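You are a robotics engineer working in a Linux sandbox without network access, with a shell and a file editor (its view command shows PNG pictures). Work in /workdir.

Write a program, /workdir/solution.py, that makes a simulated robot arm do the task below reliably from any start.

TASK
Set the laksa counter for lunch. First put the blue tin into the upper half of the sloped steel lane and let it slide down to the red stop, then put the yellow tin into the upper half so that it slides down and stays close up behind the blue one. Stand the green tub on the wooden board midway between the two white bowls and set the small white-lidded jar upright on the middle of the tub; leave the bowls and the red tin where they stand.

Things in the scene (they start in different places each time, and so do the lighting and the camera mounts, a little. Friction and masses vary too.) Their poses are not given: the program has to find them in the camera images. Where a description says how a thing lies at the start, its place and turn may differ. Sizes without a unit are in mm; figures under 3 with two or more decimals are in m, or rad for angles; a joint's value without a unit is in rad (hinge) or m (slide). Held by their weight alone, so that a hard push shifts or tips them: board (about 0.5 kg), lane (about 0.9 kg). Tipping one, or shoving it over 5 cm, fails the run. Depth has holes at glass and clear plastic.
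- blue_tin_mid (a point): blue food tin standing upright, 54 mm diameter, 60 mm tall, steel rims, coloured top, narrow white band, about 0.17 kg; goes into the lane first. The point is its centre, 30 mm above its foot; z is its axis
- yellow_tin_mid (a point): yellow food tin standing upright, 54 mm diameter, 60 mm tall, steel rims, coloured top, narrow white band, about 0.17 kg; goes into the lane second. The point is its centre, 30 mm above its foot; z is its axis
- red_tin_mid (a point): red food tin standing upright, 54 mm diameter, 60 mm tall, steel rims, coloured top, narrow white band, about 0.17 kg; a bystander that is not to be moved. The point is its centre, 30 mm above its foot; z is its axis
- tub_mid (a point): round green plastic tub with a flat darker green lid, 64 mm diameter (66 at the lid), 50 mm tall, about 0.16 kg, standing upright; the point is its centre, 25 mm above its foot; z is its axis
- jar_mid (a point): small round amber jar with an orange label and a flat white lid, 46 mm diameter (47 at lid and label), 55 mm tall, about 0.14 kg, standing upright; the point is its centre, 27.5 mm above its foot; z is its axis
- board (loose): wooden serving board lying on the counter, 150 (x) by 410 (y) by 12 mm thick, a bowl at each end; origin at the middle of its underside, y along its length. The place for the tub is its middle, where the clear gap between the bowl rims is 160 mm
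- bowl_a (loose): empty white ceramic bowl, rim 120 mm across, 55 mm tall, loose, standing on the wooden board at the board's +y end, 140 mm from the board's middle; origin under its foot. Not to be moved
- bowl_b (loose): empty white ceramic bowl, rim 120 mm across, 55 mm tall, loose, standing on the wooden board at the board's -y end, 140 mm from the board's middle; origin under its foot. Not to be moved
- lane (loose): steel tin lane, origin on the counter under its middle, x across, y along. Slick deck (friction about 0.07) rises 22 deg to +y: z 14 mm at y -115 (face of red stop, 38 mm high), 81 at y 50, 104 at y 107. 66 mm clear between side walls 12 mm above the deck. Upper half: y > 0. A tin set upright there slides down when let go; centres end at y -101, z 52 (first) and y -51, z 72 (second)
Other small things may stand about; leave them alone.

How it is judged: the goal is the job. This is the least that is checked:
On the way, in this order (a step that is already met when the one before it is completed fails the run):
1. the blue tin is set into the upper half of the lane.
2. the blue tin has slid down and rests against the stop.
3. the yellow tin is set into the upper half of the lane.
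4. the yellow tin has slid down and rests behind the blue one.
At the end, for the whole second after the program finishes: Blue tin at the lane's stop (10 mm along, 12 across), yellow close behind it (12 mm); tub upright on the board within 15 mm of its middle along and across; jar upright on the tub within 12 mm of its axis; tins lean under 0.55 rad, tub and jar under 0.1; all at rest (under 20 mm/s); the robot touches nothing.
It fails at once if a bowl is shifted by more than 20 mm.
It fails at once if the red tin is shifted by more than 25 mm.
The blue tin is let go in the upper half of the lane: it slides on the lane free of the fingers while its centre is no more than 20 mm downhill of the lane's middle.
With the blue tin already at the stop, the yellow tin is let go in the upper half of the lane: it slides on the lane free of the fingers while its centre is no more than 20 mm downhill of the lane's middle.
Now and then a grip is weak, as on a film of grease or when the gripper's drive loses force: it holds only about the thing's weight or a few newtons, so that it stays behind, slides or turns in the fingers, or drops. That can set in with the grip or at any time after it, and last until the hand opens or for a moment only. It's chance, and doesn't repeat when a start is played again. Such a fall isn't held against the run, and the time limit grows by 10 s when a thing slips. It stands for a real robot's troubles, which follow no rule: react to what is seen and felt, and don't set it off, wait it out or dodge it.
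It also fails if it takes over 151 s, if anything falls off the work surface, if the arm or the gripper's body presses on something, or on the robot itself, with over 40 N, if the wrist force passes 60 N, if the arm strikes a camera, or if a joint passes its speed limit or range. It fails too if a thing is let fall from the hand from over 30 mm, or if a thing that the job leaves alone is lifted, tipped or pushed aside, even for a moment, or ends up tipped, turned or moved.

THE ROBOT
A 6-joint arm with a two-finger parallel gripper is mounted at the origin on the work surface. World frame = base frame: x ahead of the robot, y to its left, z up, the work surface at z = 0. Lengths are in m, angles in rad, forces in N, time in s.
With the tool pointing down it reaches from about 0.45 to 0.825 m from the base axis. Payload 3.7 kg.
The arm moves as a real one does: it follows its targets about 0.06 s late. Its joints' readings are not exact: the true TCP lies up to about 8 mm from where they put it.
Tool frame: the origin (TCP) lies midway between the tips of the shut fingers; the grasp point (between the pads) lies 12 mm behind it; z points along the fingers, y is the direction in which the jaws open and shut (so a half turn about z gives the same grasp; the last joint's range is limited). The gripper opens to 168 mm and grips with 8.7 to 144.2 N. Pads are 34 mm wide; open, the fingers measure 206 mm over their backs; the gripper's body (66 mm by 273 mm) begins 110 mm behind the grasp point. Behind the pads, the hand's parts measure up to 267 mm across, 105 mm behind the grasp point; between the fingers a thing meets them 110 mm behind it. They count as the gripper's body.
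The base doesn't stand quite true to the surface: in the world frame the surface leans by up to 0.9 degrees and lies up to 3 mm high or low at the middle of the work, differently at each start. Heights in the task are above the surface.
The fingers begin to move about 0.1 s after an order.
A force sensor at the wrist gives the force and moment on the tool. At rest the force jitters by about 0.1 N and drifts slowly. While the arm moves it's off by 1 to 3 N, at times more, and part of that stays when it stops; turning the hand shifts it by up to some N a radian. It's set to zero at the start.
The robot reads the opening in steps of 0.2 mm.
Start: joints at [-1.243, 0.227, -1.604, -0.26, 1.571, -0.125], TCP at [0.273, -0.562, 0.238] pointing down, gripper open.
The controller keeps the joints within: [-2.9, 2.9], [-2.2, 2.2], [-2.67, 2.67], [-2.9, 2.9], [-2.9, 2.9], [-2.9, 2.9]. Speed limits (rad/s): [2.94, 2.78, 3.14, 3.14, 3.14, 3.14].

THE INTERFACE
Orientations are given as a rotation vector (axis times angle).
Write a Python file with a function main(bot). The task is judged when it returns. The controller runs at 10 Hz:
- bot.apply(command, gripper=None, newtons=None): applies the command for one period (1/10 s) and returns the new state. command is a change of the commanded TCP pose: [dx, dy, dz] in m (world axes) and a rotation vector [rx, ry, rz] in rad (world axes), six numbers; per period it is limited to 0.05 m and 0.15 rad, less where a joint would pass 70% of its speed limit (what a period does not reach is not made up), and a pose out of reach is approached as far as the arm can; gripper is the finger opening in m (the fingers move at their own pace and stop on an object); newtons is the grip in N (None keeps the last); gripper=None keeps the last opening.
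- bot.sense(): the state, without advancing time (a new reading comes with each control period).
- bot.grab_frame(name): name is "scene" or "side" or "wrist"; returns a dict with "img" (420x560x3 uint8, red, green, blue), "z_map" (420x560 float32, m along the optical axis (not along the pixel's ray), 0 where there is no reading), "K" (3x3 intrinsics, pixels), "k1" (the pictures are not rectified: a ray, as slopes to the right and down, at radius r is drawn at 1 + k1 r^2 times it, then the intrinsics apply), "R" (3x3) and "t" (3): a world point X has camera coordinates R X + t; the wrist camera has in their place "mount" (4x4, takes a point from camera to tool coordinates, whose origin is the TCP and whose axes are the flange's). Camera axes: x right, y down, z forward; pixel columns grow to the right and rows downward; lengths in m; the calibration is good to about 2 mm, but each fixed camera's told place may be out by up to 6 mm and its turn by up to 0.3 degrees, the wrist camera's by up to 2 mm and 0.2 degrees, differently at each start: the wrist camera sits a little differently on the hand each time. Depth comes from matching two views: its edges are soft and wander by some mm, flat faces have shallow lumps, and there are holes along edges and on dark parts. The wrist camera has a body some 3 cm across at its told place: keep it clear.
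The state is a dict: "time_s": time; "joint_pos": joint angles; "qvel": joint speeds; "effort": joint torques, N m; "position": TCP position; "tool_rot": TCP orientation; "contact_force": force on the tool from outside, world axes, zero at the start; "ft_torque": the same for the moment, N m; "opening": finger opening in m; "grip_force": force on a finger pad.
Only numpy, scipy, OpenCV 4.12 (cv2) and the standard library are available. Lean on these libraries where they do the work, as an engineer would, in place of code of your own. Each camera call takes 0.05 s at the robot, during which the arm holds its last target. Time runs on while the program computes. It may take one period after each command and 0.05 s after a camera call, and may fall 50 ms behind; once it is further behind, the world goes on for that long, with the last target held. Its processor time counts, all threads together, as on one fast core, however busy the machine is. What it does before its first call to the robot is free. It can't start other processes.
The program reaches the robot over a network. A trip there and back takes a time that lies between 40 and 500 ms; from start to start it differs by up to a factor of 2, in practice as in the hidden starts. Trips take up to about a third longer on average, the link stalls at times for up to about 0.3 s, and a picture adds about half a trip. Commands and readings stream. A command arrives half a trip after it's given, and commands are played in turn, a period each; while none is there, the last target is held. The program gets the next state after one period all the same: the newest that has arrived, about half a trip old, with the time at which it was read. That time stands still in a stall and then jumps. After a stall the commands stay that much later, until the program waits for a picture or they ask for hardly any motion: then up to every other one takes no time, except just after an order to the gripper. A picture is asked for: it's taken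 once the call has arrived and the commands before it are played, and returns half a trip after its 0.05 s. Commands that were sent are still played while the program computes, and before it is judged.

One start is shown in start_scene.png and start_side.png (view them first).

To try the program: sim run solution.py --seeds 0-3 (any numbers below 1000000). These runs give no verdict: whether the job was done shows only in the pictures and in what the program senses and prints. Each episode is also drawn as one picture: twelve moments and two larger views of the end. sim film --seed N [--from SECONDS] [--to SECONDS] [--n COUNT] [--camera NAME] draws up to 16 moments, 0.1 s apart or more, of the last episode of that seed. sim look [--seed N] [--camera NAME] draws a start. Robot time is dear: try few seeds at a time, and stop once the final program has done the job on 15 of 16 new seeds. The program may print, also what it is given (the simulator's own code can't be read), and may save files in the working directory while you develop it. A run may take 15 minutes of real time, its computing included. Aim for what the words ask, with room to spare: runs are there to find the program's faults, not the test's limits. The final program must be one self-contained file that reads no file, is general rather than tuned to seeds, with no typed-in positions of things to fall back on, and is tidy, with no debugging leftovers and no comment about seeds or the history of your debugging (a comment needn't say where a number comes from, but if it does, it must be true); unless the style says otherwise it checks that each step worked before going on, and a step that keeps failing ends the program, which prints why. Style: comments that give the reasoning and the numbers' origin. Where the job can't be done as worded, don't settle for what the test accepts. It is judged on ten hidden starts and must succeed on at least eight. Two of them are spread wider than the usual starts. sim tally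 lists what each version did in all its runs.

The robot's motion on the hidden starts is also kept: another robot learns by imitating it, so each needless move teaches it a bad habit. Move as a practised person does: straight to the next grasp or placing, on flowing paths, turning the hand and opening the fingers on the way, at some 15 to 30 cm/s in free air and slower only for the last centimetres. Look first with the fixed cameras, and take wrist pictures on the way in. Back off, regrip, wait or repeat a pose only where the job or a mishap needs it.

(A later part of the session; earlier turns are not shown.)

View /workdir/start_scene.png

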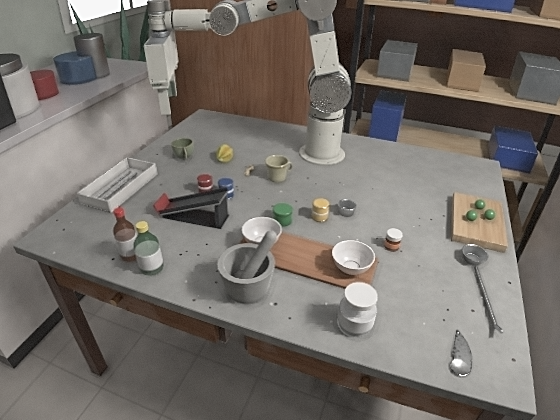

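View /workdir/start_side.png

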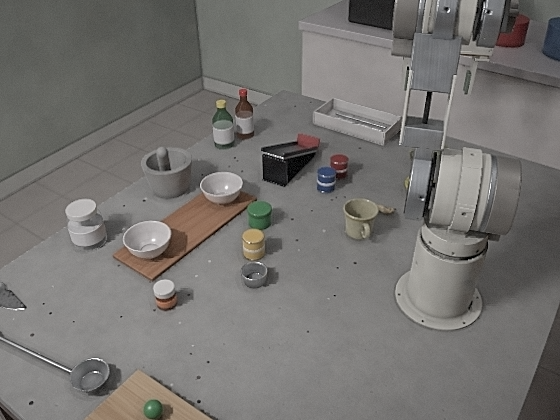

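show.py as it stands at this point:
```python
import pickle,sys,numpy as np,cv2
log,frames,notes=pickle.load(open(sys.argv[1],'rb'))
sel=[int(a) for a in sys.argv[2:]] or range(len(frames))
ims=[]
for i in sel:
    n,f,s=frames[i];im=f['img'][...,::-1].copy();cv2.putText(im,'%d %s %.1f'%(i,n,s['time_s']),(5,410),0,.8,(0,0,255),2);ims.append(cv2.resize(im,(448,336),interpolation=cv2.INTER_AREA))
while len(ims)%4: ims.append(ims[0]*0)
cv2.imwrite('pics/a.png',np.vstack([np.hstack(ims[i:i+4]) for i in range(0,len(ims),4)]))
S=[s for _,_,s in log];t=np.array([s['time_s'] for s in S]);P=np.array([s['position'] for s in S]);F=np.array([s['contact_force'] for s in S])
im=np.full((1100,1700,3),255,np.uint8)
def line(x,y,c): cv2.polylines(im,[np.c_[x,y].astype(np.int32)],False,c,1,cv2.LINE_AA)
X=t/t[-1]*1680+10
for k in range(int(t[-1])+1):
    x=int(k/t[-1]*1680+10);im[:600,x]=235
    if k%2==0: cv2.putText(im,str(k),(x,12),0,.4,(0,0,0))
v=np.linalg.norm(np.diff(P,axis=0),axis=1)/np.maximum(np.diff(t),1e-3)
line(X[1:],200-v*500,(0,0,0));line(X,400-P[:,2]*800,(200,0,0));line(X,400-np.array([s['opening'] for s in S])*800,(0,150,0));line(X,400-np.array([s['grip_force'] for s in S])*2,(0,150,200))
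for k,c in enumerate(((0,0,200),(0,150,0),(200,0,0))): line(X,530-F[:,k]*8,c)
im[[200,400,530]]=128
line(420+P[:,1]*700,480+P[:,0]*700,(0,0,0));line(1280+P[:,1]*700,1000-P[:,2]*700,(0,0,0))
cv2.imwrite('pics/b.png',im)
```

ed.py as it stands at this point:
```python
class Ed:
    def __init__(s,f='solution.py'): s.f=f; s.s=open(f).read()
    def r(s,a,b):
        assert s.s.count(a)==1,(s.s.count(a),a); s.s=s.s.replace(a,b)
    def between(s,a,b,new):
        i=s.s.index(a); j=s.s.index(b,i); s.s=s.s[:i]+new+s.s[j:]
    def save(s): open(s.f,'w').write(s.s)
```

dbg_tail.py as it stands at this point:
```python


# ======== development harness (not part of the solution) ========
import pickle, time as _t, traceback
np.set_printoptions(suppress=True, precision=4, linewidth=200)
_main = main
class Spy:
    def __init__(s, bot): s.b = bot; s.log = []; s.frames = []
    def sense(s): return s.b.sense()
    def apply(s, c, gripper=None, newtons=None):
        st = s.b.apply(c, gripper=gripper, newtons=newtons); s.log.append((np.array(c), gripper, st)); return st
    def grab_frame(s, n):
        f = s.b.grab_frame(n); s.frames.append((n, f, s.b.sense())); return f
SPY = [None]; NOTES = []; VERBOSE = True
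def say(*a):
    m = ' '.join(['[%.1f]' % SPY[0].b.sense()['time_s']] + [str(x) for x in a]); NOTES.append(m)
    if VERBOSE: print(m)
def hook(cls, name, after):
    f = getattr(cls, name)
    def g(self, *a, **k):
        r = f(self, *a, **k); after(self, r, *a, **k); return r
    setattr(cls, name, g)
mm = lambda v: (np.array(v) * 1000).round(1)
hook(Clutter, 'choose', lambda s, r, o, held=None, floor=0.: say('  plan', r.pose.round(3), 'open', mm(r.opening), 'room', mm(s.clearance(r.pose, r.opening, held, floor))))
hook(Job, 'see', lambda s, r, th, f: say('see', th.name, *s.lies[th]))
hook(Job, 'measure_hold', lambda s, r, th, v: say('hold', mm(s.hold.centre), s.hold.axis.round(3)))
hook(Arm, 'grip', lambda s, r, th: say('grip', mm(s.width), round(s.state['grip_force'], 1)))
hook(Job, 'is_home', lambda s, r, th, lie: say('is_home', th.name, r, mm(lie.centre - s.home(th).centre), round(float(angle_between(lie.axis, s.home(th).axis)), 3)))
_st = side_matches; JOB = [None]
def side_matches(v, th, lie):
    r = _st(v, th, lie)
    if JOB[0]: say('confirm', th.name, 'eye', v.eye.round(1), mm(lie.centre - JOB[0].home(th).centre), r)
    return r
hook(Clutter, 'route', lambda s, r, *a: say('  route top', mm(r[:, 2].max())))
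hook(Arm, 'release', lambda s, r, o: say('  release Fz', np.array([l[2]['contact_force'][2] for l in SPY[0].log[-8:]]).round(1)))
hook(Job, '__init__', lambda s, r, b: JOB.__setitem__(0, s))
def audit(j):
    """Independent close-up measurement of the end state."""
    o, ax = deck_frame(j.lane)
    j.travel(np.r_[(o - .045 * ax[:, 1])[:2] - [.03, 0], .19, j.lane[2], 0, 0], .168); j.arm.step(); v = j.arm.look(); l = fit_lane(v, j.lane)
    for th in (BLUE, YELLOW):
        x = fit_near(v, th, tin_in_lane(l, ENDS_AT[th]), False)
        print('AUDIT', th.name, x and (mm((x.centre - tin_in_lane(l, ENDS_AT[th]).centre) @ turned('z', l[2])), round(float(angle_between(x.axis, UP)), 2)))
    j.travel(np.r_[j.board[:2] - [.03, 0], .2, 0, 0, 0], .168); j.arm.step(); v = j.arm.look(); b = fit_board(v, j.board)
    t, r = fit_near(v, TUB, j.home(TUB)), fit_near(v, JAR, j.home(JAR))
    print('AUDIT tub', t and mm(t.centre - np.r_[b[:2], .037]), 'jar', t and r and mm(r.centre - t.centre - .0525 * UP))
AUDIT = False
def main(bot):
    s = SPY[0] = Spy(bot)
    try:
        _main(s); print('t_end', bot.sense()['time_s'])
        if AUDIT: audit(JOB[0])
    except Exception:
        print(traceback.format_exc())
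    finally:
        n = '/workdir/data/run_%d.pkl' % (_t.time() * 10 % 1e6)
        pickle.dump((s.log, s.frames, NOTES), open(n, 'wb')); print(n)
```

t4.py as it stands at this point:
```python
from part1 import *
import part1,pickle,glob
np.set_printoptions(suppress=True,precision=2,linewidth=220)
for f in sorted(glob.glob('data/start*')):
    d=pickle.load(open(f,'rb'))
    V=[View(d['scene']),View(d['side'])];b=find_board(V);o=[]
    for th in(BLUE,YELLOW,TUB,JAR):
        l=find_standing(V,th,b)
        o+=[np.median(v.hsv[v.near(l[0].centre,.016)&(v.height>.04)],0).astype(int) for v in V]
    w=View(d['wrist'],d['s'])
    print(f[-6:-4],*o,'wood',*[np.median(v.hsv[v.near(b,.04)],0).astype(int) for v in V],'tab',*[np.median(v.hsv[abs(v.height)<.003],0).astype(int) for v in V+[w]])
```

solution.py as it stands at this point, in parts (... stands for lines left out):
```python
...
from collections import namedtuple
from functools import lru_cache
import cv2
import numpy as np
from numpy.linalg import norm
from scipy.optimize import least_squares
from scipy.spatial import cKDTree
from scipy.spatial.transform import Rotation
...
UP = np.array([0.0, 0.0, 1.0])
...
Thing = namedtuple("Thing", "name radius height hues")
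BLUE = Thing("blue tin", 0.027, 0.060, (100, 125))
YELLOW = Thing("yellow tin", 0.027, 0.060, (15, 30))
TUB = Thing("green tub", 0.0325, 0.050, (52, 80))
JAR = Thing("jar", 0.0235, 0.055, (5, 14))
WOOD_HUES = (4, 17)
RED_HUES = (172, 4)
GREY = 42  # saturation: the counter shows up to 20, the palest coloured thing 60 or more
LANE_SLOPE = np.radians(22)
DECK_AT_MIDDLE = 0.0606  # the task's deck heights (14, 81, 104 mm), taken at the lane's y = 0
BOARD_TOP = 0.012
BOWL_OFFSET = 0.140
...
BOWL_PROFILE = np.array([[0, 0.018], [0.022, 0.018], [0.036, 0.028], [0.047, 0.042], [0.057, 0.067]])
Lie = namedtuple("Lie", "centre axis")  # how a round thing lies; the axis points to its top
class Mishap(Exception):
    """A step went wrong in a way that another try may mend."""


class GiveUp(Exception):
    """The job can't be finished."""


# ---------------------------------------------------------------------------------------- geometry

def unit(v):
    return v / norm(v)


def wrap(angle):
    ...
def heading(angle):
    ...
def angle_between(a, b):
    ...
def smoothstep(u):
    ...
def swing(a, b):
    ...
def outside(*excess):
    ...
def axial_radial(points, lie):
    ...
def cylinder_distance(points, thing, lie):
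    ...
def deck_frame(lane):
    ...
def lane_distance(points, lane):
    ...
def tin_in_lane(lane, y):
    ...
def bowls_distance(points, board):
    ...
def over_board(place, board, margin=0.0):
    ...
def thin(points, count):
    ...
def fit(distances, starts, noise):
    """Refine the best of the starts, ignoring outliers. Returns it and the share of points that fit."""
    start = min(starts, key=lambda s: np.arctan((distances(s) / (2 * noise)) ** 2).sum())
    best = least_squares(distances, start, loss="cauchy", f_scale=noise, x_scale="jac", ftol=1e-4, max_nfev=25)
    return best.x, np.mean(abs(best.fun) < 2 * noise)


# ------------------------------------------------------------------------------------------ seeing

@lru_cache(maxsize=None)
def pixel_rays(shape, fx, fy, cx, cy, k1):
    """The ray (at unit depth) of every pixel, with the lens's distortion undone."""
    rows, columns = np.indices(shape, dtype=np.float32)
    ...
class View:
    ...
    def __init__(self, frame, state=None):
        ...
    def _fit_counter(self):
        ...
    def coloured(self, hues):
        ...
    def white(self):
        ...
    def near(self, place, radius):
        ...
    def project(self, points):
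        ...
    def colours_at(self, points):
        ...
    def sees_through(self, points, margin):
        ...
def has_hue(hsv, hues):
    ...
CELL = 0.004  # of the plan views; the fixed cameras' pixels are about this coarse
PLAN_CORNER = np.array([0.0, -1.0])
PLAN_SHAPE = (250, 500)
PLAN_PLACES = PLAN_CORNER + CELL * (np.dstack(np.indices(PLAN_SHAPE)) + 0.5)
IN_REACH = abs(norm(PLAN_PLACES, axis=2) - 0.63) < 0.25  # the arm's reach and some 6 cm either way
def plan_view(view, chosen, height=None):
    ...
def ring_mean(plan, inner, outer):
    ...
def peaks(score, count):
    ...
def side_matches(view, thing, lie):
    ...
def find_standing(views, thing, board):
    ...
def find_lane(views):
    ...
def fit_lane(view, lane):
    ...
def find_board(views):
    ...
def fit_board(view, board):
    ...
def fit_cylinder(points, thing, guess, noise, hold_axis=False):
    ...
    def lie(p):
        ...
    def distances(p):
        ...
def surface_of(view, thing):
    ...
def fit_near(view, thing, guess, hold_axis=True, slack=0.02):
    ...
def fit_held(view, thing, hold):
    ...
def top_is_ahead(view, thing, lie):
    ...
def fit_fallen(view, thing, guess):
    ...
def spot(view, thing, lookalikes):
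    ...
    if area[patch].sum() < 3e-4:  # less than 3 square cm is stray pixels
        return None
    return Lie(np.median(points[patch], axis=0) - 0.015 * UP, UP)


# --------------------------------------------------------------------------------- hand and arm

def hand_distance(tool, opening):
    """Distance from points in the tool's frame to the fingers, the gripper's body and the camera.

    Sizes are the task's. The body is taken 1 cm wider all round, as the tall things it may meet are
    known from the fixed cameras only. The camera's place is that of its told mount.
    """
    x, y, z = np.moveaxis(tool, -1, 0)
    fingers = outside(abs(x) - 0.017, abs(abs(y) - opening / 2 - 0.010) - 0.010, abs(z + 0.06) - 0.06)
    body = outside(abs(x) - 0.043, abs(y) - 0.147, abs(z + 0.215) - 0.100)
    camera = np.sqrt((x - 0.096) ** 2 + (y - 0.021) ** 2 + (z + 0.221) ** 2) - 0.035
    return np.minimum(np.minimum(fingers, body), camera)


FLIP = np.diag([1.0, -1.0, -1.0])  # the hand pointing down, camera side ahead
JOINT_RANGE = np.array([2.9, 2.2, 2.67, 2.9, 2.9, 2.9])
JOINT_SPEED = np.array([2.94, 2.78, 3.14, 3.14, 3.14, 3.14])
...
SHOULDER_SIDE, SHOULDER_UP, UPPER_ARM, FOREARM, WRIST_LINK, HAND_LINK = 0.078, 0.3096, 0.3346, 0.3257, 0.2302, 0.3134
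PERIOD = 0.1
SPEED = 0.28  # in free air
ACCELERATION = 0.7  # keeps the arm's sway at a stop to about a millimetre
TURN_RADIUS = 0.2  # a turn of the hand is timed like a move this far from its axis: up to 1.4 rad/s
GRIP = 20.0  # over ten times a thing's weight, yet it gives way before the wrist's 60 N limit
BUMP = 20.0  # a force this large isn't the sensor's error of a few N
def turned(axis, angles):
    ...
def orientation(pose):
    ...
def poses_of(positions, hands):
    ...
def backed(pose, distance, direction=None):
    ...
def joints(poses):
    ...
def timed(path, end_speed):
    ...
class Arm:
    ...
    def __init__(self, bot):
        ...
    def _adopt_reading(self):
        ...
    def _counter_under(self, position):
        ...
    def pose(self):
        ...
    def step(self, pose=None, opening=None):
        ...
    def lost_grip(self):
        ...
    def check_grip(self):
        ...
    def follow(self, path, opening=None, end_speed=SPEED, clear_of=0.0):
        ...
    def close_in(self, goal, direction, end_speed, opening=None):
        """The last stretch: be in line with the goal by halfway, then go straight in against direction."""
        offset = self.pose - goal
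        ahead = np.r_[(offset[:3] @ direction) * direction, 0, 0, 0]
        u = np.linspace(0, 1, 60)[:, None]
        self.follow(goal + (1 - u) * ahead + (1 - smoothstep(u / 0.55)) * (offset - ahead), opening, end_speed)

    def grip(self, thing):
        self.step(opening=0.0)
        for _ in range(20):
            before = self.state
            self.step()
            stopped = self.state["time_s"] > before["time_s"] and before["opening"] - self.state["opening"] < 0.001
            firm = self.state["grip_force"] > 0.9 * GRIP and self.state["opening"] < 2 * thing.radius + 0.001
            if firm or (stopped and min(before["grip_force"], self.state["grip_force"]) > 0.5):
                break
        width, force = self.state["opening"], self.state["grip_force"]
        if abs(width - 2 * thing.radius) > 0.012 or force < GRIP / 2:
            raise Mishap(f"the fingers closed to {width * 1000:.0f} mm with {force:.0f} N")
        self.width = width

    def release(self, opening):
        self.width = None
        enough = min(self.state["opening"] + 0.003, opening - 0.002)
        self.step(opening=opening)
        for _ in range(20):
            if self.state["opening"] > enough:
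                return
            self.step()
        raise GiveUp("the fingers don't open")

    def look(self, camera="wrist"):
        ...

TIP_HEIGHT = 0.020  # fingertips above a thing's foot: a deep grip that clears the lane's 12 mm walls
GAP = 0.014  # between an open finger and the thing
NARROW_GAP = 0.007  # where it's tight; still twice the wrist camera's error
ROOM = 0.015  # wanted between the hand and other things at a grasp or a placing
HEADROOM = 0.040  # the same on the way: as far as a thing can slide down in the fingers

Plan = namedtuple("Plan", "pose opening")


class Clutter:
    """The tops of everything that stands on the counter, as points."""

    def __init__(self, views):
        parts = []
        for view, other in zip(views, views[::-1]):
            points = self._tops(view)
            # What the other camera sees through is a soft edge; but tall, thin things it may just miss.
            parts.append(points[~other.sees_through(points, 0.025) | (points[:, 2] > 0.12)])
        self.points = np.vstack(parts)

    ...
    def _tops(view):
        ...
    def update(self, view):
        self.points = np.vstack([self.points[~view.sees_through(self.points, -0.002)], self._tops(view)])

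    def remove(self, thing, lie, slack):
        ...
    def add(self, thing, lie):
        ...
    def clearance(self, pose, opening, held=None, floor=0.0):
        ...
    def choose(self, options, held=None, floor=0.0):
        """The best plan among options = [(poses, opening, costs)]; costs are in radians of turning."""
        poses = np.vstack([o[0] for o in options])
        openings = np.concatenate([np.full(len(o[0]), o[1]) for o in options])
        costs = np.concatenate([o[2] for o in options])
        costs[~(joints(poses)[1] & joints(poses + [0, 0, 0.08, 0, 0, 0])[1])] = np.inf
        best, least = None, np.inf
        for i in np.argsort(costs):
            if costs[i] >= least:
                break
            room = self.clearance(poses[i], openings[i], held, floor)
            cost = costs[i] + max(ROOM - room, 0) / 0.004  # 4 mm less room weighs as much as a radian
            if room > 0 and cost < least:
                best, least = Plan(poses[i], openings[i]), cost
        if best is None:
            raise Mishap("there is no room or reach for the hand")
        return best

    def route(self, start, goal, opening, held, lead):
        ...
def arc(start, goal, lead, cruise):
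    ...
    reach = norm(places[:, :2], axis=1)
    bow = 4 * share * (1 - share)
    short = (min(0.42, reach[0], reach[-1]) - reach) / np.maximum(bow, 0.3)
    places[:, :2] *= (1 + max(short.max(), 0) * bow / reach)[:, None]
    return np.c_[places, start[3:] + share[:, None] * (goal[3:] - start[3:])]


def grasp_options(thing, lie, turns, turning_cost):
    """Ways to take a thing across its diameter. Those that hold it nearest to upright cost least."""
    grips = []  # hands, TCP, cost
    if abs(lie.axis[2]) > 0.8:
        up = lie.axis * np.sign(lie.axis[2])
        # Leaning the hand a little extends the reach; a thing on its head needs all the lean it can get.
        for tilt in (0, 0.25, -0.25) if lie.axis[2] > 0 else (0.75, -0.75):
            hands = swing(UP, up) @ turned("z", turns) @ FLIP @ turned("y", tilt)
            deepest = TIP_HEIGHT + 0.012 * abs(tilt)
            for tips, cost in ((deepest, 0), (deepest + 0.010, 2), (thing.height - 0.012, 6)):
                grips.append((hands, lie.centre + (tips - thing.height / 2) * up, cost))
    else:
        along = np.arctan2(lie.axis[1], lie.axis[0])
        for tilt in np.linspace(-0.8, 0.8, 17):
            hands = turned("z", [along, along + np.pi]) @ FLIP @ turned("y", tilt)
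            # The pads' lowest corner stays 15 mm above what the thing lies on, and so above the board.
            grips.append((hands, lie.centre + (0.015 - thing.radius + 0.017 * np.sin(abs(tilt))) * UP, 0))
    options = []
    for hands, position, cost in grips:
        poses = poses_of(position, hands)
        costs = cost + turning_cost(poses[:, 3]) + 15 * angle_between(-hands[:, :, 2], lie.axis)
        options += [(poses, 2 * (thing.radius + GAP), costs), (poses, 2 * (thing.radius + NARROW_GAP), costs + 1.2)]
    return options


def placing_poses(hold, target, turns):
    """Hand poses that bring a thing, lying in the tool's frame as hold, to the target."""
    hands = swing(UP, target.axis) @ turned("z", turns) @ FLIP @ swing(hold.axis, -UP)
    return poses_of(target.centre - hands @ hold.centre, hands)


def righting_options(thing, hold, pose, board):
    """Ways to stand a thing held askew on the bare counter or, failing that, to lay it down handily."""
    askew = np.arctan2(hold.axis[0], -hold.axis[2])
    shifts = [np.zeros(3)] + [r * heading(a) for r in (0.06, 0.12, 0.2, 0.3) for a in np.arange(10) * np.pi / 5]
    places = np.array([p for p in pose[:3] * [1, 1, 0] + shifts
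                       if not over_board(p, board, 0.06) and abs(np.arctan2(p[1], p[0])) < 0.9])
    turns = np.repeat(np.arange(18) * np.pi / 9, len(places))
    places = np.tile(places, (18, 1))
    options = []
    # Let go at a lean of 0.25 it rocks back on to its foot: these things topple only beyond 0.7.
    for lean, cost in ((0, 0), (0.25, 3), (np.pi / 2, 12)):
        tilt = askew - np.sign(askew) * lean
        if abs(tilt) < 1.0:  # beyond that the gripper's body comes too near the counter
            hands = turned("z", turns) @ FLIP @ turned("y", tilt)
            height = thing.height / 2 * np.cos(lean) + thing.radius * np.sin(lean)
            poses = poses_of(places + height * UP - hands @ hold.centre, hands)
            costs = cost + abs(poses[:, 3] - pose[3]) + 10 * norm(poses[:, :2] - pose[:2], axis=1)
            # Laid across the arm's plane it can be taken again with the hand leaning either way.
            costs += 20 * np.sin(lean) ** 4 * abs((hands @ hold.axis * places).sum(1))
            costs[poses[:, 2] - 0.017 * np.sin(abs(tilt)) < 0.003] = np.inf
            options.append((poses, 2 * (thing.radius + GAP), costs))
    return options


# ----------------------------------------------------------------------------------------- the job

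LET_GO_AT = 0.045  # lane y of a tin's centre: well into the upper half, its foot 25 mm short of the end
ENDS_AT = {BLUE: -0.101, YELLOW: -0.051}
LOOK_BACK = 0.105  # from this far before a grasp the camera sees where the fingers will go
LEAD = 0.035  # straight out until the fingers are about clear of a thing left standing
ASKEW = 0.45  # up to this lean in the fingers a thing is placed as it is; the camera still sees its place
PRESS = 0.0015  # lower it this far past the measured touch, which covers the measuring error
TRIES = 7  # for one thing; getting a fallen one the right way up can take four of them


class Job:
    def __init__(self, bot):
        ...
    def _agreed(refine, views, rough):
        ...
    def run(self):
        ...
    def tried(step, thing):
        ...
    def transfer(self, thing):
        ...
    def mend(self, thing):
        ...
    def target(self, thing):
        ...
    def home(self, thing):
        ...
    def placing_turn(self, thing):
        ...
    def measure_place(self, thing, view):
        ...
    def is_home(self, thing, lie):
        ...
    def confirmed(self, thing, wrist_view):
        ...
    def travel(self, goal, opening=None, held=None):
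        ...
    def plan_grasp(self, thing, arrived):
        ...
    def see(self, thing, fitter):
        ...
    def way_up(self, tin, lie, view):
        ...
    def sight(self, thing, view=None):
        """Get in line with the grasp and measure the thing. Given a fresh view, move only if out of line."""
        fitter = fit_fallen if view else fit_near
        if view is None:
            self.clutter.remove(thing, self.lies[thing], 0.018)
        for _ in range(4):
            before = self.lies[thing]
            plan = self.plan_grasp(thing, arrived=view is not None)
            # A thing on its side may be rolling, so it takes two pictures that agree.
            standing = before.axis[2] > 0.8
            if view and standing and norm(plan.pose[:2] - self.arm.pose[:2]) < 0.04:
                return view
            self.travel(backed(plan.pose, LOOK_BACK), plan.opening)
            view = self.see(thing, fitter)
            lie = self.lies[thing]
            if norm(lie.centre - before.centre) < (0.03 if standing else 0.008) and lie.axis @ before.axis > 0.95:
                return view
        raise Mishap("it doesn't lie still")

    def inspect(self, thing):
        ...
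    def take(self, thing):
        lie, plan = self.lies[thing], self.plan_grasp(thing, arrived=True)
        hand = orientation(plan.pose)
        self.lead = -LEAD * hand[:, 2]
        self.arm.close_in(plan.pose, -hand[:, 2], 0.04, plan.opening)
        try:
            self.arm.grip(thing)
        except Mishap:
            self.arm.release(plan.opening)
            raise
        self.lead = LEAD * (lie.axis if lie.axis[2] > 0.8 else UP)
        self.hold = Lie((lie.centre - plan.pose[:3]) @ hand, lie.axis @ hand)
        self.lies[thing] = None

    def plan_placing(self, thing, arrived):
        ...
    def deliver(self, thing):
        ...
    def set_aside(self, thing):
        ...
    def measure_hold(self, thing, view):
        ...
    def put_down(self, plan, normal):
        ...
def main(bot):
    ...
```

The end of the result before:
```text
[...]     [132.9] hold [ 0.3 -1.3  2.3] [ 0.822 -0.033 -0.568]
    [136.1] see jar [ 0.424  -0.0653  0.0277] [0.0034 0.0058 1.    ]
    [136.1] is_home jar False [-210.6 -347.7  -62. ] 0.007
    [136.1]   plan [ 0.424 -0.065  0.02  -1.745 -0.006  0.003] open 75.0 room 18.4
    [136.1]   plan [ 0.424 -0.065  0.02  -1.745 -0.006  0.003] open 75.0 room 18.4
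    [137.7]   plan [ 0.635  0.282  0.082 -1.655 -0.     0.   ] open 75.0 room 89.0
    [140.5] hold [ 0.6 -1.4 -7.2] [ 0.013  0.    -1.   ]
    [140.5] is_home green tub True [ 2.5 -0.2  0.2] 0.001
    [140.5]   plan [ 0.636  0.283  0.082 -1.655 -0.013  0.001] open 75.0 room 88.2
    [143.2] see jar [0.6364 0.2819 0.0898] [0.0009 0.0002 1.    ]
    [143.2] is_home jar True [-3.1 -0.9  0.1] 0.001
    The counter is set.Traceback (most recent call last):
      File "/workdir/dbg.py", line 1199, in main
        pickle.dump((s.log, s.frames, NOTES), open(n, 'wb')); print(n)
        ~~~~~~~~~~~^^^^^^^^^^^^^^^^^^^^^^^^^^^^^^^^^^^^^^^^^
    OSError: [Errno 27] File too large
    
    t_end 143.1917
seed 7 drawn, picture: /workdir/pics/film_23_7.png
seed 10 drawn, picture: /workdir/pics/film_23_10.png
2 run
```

```bash
cd /workdir; python3 show.py data/run_161188.pkl 0 1 3 4 5 6 7 8; sim tally | tail -3
```

View /workdir/pics/a.png

```text
version 6, dbg.py: 1 runs, on seeds 3; peak wrist force 5 N, highest fall 6 mm, largest shift of a thing to be left alone 0 mm
version 7, dbg.py: 2 runs, on seeds 7,10; peak wrist force 10 N, highest fall 127 mm, largest shift of a thing to be left alone 48 mm
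The program as it stands hasn't run.
```

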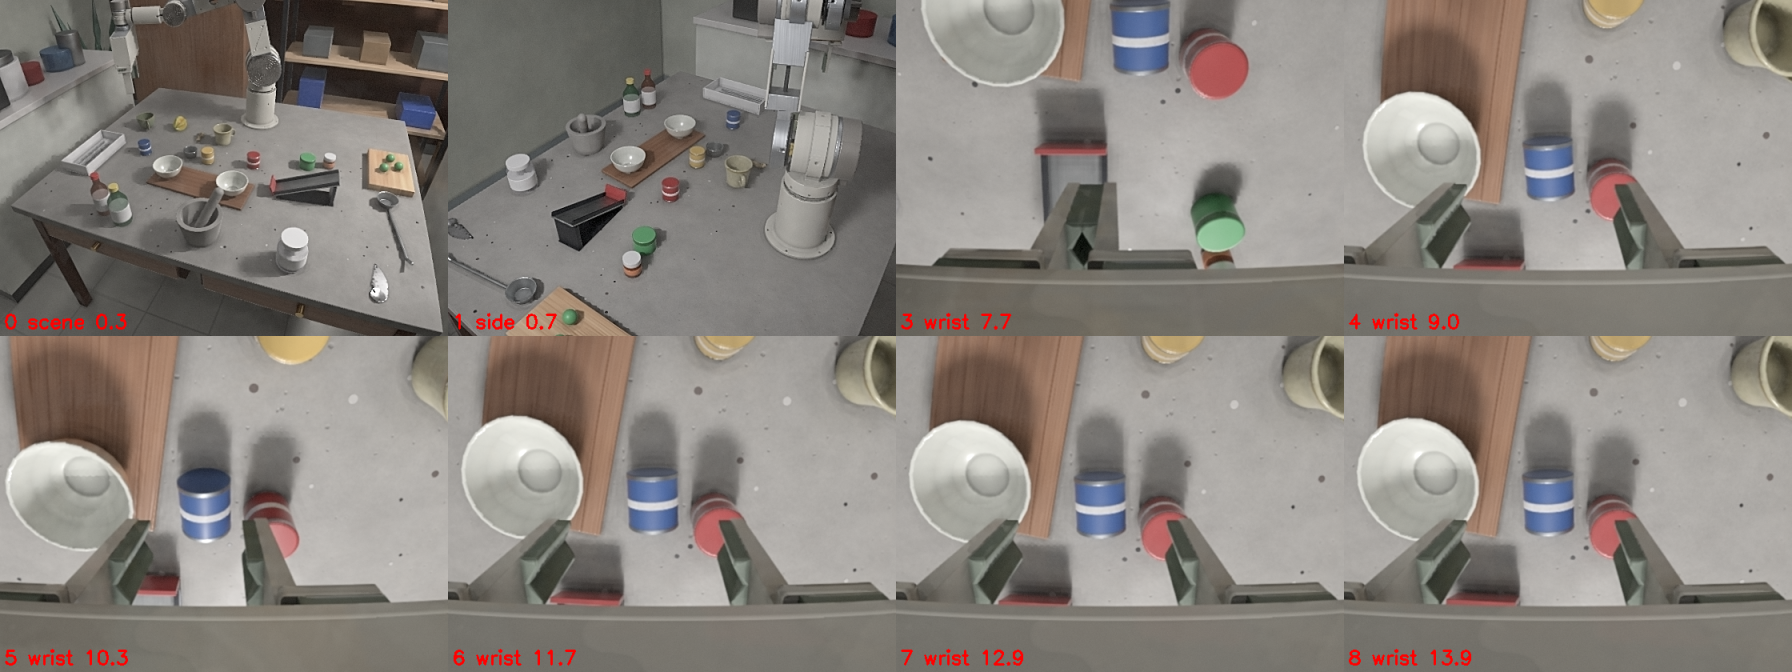

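```bash
cd /workdir; sim film --seed 10 --n 16 --camera side
```

```text
picture: /workdir/pics/part_0_10.png
```

View /workdir/pics/part_0_10.png

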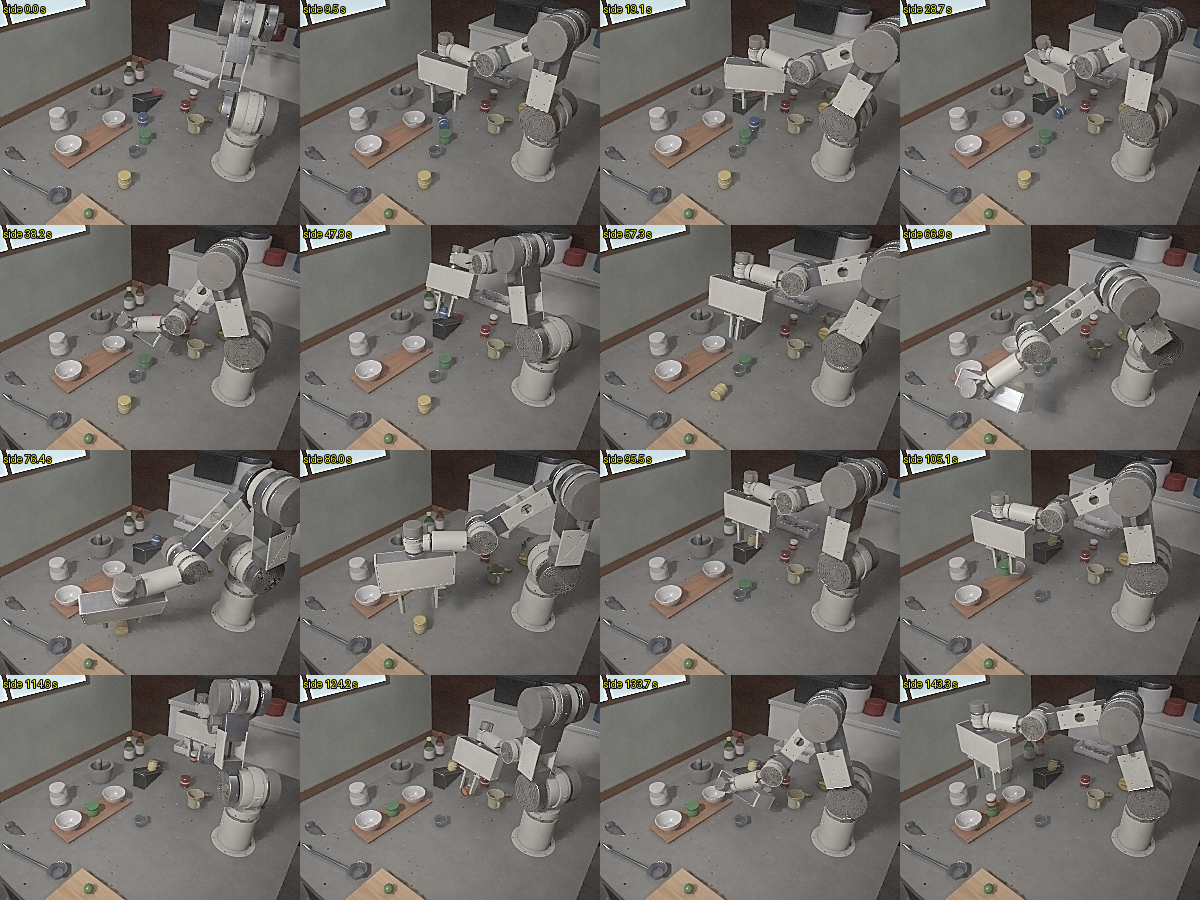

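```bash
cd /workdir; sim film --seed 7 --n 2 --camera side; cat > t10.py <<'E'
from solution import *
import pickle,glob,os
np.set_printoptions(suppress=True,precision=3)
im=cv2.imread('pics/part_0_10.png');h,w=im.shape[0]//4,im.shape[1]//4
T=lambda k:cv2.resize(im[k//4*h:(k//4+1)*h,k%4*w:(k%4+1)*w][50:,30:230],None,fx=3,fy=3,interpolation=cv2.INTER_CUBIC)
cv2.imwrite('pics/a.png',np.hstack([T(0),T(15),cv2.absdiff(T(0),T(15))*3]))
log,frames,notes=pickle.load(open('data/run_161188.pkl','rb'))
for i in (0,1,3,4):
    n,f,s=frames[i];v=View(f,s if n=='wrist' else None)
    print(n,'red',np.median(v.points[v.coloured(RED_HUES)&(v.height>.054)&v.near([.4,.08],.08)],0),'board',fit_board(v,np.array([.59,-.088,1.5])))
E
python3 t10.py
```

View /workdir/pics/a.png

```text
picture: /workdir/pics/part_1_7.png
scene red [0.406 0.083 0.058] board [ 0.585 -0.088  1.49 ]
side red [0.402 0.086 0.059] board [ 0.596 -0.088  1.512]
wrist red [0.407 0.079 0.06 ] board [ 0.594 -0.085  1.5  ]
wrist red [0.418 0.078 0.06 ] board [ 0.596 -0.085  1.5  ]
```

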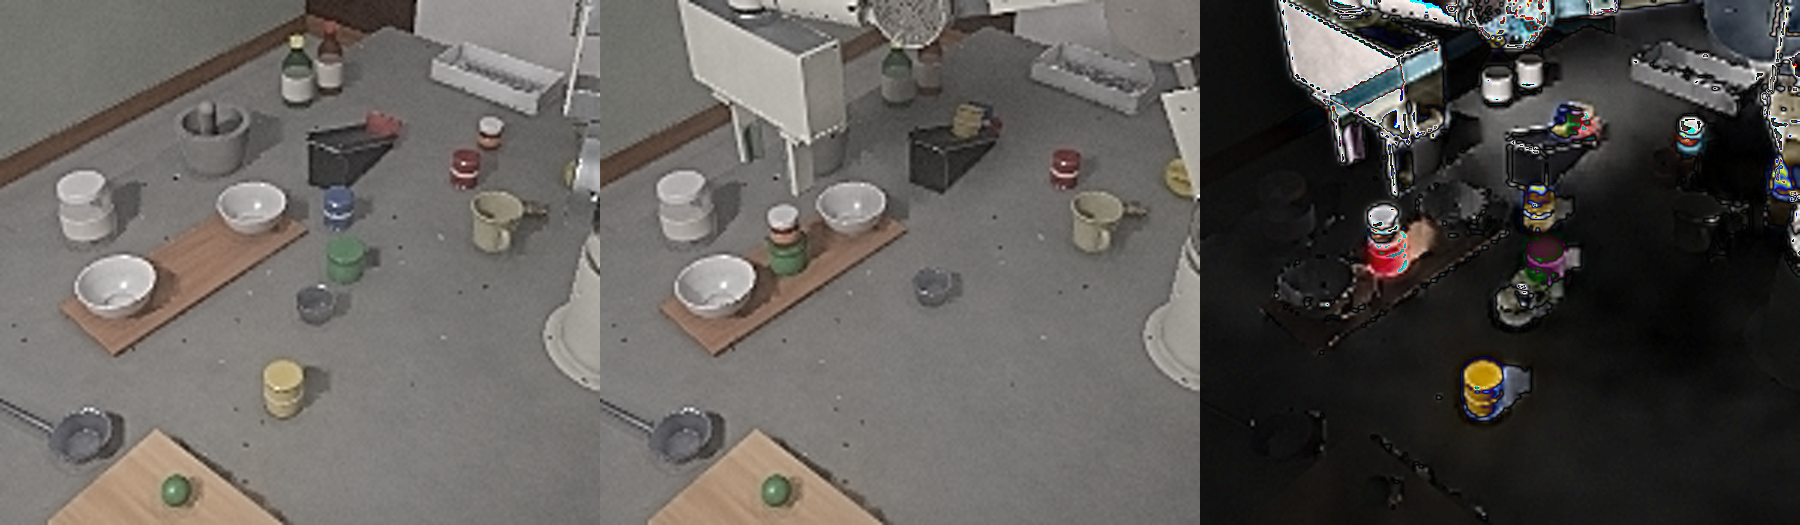

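```bash
cd /workdir; sim film --seed 10 --from 97.2 --to 101.7 --n 16 --camera side; python3 - <<'E'
import cv2,numpy as np,glob,os
rows=[]
for f in ('pics/part_0_10.png',max(glob.glob('pics/part_*_10.png'),key=os.path.getmtime)):
    im=cv2.imread(f);h,w=im.shape[0]//4,im.shape[1]//4
    def T(k):
        t=im[k//4*h:(k//4+1)*h,k%4*w:(k%4+1)*w];o=cv2.resize(t[105:185,100:175],None,fx=3,fy=3,interpolation=cv2.INTER_CUBIC);o[:14,:70]=t[:14,:70];return o
    rows+=[np.hstack([T(k) for k in range(a,a+8)]) for a in (0,8)]
cv2.imwrite('pics/a.png',np.vstack(rows))
E
```

View /workdir/pics/a.png

```text
picture: /workdir/pics/part_2_10.png
```

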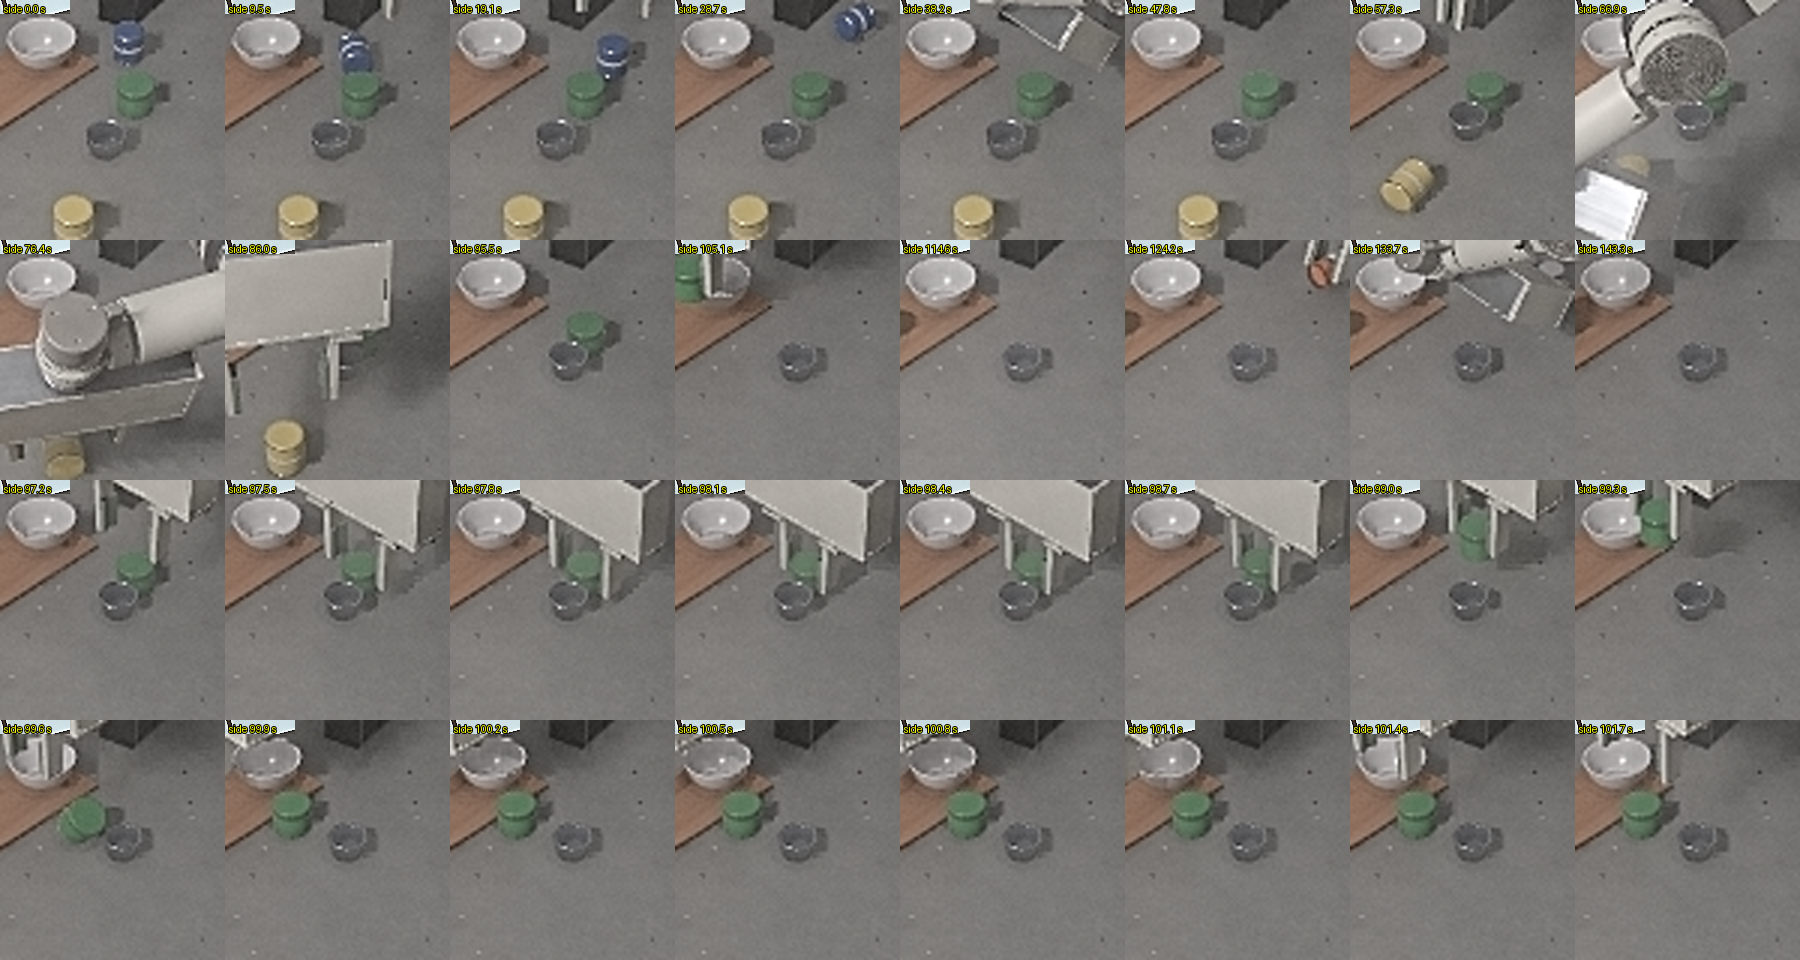

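```bash
cd /workdir; python3 - <<'E'
from ed import Ed
e=Ed()
e.between('def grasp_options(','def placing_poses(','''def width_across(thing, axis):
    """The thing's size between the fingers, given its axis in the tool's frame."""
    return thing.height if abs(axis[1]) > 0.7 else 2 * thing.radius


def grasp_options(thing, lie, turns, turning_cost):
    """Ways to take a thing. Those that hold it deep and nearest to upright cost least."""
    grips = []  # hands, TCP, cost
    if abs(lie.axis[2]) > 0.8:
        up = lie.axis * np.sign(lie.axis[2])
        # Leaning the hand a little extends the reach; a thing on its head needs all the lean it can get.
        for tilt in (0, 0.25, -0.25) if lie.axis[2] > 0 else (0.75, -0.75, 0):
            hands = swing(UP, up) @ turned("z", turns) @ FLIP @ turned("y", tilt)
            deepest = TIP_HEIGHT + 0.012 * abs(tilt)
            for tips, cost in ((deepest, 0), (deepest + 0.010, 2), (thing.height - 0.012, 6)):
                grips.append((hands, lie.centre + (tips - thing.height / 2) * up, cost))
    else:
        along = np.arctan2(lie.axis[1], lie.axis[0]) + np.array([0, np.pi])
        # The pads' lowest corner stays 15 mm above what the thing lies on, and so above the board.
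        low = lie.centre + (0.015 - thing.radius) * UP
        for tilt in np.linspace(-0.8, 0.8, 17):
            grips.append((turned("z", along) @ FLIP @ turned("y", tilt), low + PAD_HALF * np.sin(abs(tilt)) * UP, 0))
        # By its two ends it can't be stood up, but it can be lifted out from between neighbours.
        grips.append((turned("z", along + np.pi / 2) @ FLIP, low, -2))
    options = []
    for hands, position, cost in grips:
        poses, width = poses_of(position, hands), width_across(thing, lie.axis @ hands[0])
        costs = cost + turning_cost(poses[:, 3]) + 15 * angle_between(-hands[:, :, 2], lie.axis)
        options += [(poses, width + 2 * GAP, costs), (poses, width + 2 * NARROW_GAP, costs + 1.2)]
    return options


''')
e.between('def righting_options(','# ------------------------------------------------------------------------------------','''def righting_options(thing, hold, pose, board):
    """Ways to stand a thing held askew on the bare counter or, failing that, to lay it down handily."""
    shifts = [np.zeros(3)] + [r * heading(a) for r in (0.06, 0.12, 0.2, 0.3) for a in np.arange(10) * np.pi / 5]
    places = np.array([p for p in pose[:3] * [1, 1, 0] + shifts if not over_board(p, board, 0.06)])
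    turns = np.repeat(np.arange(18) * np.pi / 9, len(places))
    places = np.tile(places, (18, 1))
    width = width_across(thing, hold.axis)
    if width == thing.height:
        ways = [(np.pi / 2, 0, 0)]  # the thing's lean, the hand's tilt, cost
    else:
        # Let go at a lean of 0.25 it rocks back on to its foot: these things topple only beyond 0.7.
        askew = np.arctan2(hold.axis[0], -hold.axis[2])
        ways = [(lean, askew - np.copysign(lean, askew), cost)
                for lean, cost in ((0, 0), (0.25, 3), (np.pi / 2, 12), (np.pi, 24))]
    options = []
    for lean, tilt, cost in ways:
        if abs(tilt) < 1.0:  # beyond that the gripper's body comes too near the counter
            hands = turned("z", turns) @ FLIP @ turned("y", tilt)
            height = thing.height / 2 * abs(np.cos(lean)) + thing.radius * np.sin(lean)
            poses = poses_of(places + height * UP - hands @ hold.centre, hands)
            moved = norm(poses[:, :2] - pose[:2], axis=1)
            costs = cost + abs(poses[:, 3] - pose[3]) + 10 * moved
            if lean > 1:
                # Lying across the arm's plane it can be taken again with the hand leaning either way.
                costs += 20 * abs((hands @ hold.axis * places).sum(1))
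                costs += 5 * (moved < 0.1) * (abs(tilt) < 0.5)  # where it was, the hand had no room to lean
            costs[poses[:, 2] - PAD_HALF * np.sin(abs(tilt)) < 0.004] = np.inf  # fingertips on the counter
            options.append((poses, width + 2 * GAP, costs))
    return options


''')
e.r("fingers = outside(abs(x) - 0.017,","fingers = outside(abs(x) - PAD_HALF,")
e.r("abs(y) - 0.147, abs(z + 0.215)","abs(y) - 0.152, abs(z + 0.215)")
e.r("outside(abs(x) - 0.043,","outside(abs(x) - 0.048,")
e.r("The body is taken 1 cm wider all round","The body is taken 15 mm wider all round")
e.r("def hand_distance(","PAD_HALF = 0.017  # half a pad's width\n\n\ndef hand_distance(")
e.r("""            cost = costs[i] + max(ROOM - room, 0) / 0.004  # 4 mm less room weighs as much as a radian
""","""            # 4 mm less room weighs as much as a radian, and the last 5 mm, about the map's error, far more.
            cost = costs[i] + max(ROOM - room, 0) / 0.004 + max(0.005 - room, 0) / 0.0005
""")
e.r("""        self.points = np.vstack([self.points[~view.sees_through(self.points, -0.002)], self._tops(view)])
""","""        \"\"\"Replace what a wrist picture shows. Tall things stay, as the hand hides most of them.\"\"\"
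        kept = ~view.sees_through(self.points, -0.002) | (self.points[:, 2] > TALL)
        self.points = np.vstack([self.points[kept], self._tops(view)])
""")
e.r("(points[:, 2] > 0.12)]","(points[:, 2] > TALL)]")
e.r("\nPlan = namedtuple","TALL = 0.125  # nothing that belongs to the job stands this high\n\nPlan = namedtuple")
e.between("    def grip(self, thing):","    def release(",'''    def grip(self, width):
        """Close the fingers. Returns whether they hold something of that width firmly."""
        self.step(opening=0.0)
        for _ in range(20):
            before = self.state
            self.step()
            now = self.state
            firm = now["grip_force"] > 0.7 * GRIP and abs(now["opening"] - width) < 0.012
            stopped = (now["time_s"] > before["time_s"] and before["opening"] - now["opening"] < 0.001
                       and (before["grip_force"] > 0.5 or now["opening"] < width))
            if stopped or (firm and now["opening"] < width + 0.001):
                break
        self.width = now["opening"] if firm else None
        return firm

''')
e.between("""        try:
            self.arm.grip(thing)""","""        self.lead = LEAD * (lie.axis""",'''        width = width_across(thing, lie.axis @ hand)
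        for regrip in (True, False):
            if self.arm.grip(width):
                break
            only_weak = abs(self.arm.state["opening"] - width) < 0.003  # so the thing is where it should be
            self.arm.release(plan.opening)
            if not (only_weak and regrip):
                raise Mishap("the fingers got no firm hold")
            print(f"{thing.name}: the grip is weak, taking hold again")
''')
e.r('''        fitter = fit_fallen if view else fit_near
''','''        fitter = fit_fallen if view else fit_untouched
''')
e.r('''def spot(''','''def fit_untouched(view, thing, guess):
    """A thing not yet handled stands about as the fixed cameras saw it, unless another fell against it."""
    lie = fit_near(view, thing, guess)
    return (lie and fit_near(view, thing, lie)) or fit_fallen(view, thing, guess)


def spot(''')
e.r("(0.03 if standing else 0.008)","(0.04 if standing else 0.008)")
e.save()
e=Ed('dbg_tail.py')
e.r("say('grip', mm(s.width),","say('grip', r, mm(s.state['opening']),")
e.r("pickle.dump((s.log, s.frames, NOTES)","pickle.dump((s.log, s.frames[:36], NOTES)")
e.save()
E
cat > t11.py <<'E'
from solution import *
import pickle,glob,time
np.set_printoptions(suppress=True,precision=2,linewidth=220)
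class Bot:
    def __init__(s,d): s.d=d
    def sense(s): return s.d['s']
    def grab_frame(s,n): return s.d[n]
for f in sorted(glob.glob('data/start*')):
    j=Job(Bot(pickle.load(open(f,'rb'))));a=j.arm;o=[];T=0
    def go(plan,goal,held,lead,floor=0):
        global T
        t=time.process_time();p=j.clutter.route(a.pose,goal,2*held[0].radius if held else plan.opening,held,lead);t=time.process_time()-t
        T+=len(timed(p,SPEED))/10
        a.position=plan.pose[:3];a.hand=orientation(plan.pose)
        o.append('%5.2f r%2.0f h%3.0f%s%s%s'%(plan.pose[3],min(99,1000*j.clutter.clearance(plan.pose,plan.opening,None,floor)),1000*p[8:,2].max(),'' if joints(p)[1].all() else '!',' t%.2f'%t if t>.12 else '','n' if plan.opening<2*th.radius+.02 else ''))
    lead=np.zeros(3)
    for th in (BLUE,YELLOW,TUB,JAR):
        l=j.lies[th];j.clutter.remove(th,l,.018);p=j.plan_grasp(th,False);go(p,backed(p.pose,LOOK_BACK),None,lead)
        j.hold=Lie((l.centre-p.pose[:3])@a.hand,UP@a.hand);p=j.plan_placing(th,False);go(p,backed(p.pose,.035,j.target(th).axis),(th,j.hold),LEAD*UP,p.pose[2]+.012)
        j.lies[th]=j.home(th);j.clutter.add(th,j.lies[th]);lead=-LEAD*a.hand[:,2]
    print(f[-6:-4],' | '.join(o),round(T,1))
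E
OPENBLAS_NUM_THREADS=1 python3 t11.py
```

```text
00 -0.25 r17 h238 | -1.51 r99 h147 | -1.51 r15 h162 | -1.51 r99 h147 | -1.69 r26 h163 | -1.69 r73 h132 | -1.69 r30 h135 | -1.69 r99 h129 14.8
01 -1.61 r61 h264 | -1.61 r52 h180 | -1.61 r23 h168 | -1.61 r52 h168 | -1.46 r47 h166 | -1.46 r35 h120 | -1.46 r26 h137 | -1.46 r56 h129 21.6
02 -1.71 r36 h276 | -1.71 r44 h180 | -1.71 r15 h168 | -1.71 r44 h180 | -1.67 r16 h165 | -1.67 r63 h132 | -1.67 r54 h132 | -1.67 r99 h125 19.1
03 -1.66 r75 h238 | -1.66 r46 h168 | -1.66 r99 h165 | -1.66 r46 h156 | -1.55 r45 h169 | -1.55 r68 h132 | -0.50 r19 h134 | -1.55 r99 h132 19.2
04 -1.67 r25 h238 | -1.67 r95 h180 | -1.88 r17 h162 | -1.67 r95 h168 | -1.68 r50 h164 | -1.68 r72 h132 | -1.68 r25 h133 | -1.68 r84 h128 14.8
05 -1.70 r18 h238 | -1.70 r81 h140 | -1.70 r24 h166 | -1.70 r81 h156 | -1.62 r48 h164 | -1.62 r63 h132 | -1.62 r40 h133 | -1.62 r99 h125 16.9
06 -1.55 r15 h238 | -1.66 r99 h180 | -1.66 r50 h165 | -1.66 r99 h180 t0.14 | -1.59 r25 h162 | -1.59 r47 h168 t0.13 | -1.59 r66 h135 | -1.59 r55 h126 16.1
07 -1.47 r92 h238 | -1.47 r99 h145 | -1.47 r48 h167 | -1.47 r99 h156 | -1.65 r36 h162 | -1.65 r63 h132 | -1.65 r32 h136 | -1.65 r99 h128 19.2
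08 -1.61 r23 h238 | -1.61 r99 h180 | -1.61 r67 h164 | -1.61 r99 h180 | -1.50 r19 h167 | -1.50 r45 h120 | -1.50 r38 h156 | -1.50 r90 h168 17.3
09 -1.56 r12 h276 | -1.46 r89 h142 | -1.46 r31 h169 | -1.46 r89 h156 t0.12 | -1.50 r21 h162 | -1.50 r56 h132 | -1.50 r42 h135 | -1.50 r99 h130 20.5
10 -1.48 r34 h238 | -1.48 r99 h180 t0.15 | -1.48 r99 h168 | -1.48 r99 h180 | -1.65 r53 h165 | -1.65 r39 h120 | -1.65 r34 h156 | -1.65 r88 h168 20.4
11 -1.89 r15 h238 | -1.68 r52 h168 | -1.68 r97 h169 | -1.68 r52 h180 t0.14 | -2.52 r19 h162 | -1.68 r50 h144 | -1.68 r19 h132 | -1.68 r60 h125 17.4
12 -0.95 r16 h264 | -1.68 r99 h147 | -1.78 r 9 h162 | -1.68 r99 h147 | -1.64 r16 h162 | -1.64 r54 h132 | -1.64 r37 h133 | -1.64 r99 h132 15.4
13 -2.05 r17 h238 | -1.74 r15 h168 | -1.74 r50 h163 | -1.74 r15 h156 | -1.64 r45 h167 | -1.64 r68 h 91 | -1.64 r44 h133 | -1.64 r99 h126 16.1
14 -1.50 r47 h238 | -1.50 r99 h145 | -1.50 r25 h162 | -1.50 r99 h144 | -1.48 r18 h169 | -1.48 r67 h120 | -1.48 r26 h135 | -1.48 r99 h128 16.9
15 -1.51 r15 h276 | -1.62 r51 h180 t0.14 | -1.62 r26 h162 | -1.62 r51 h142 | -1.68 r19 h168 | -1.68 r41 h120 | -1.68 r99 h134 | -1.68 r86 h125 15.9
```

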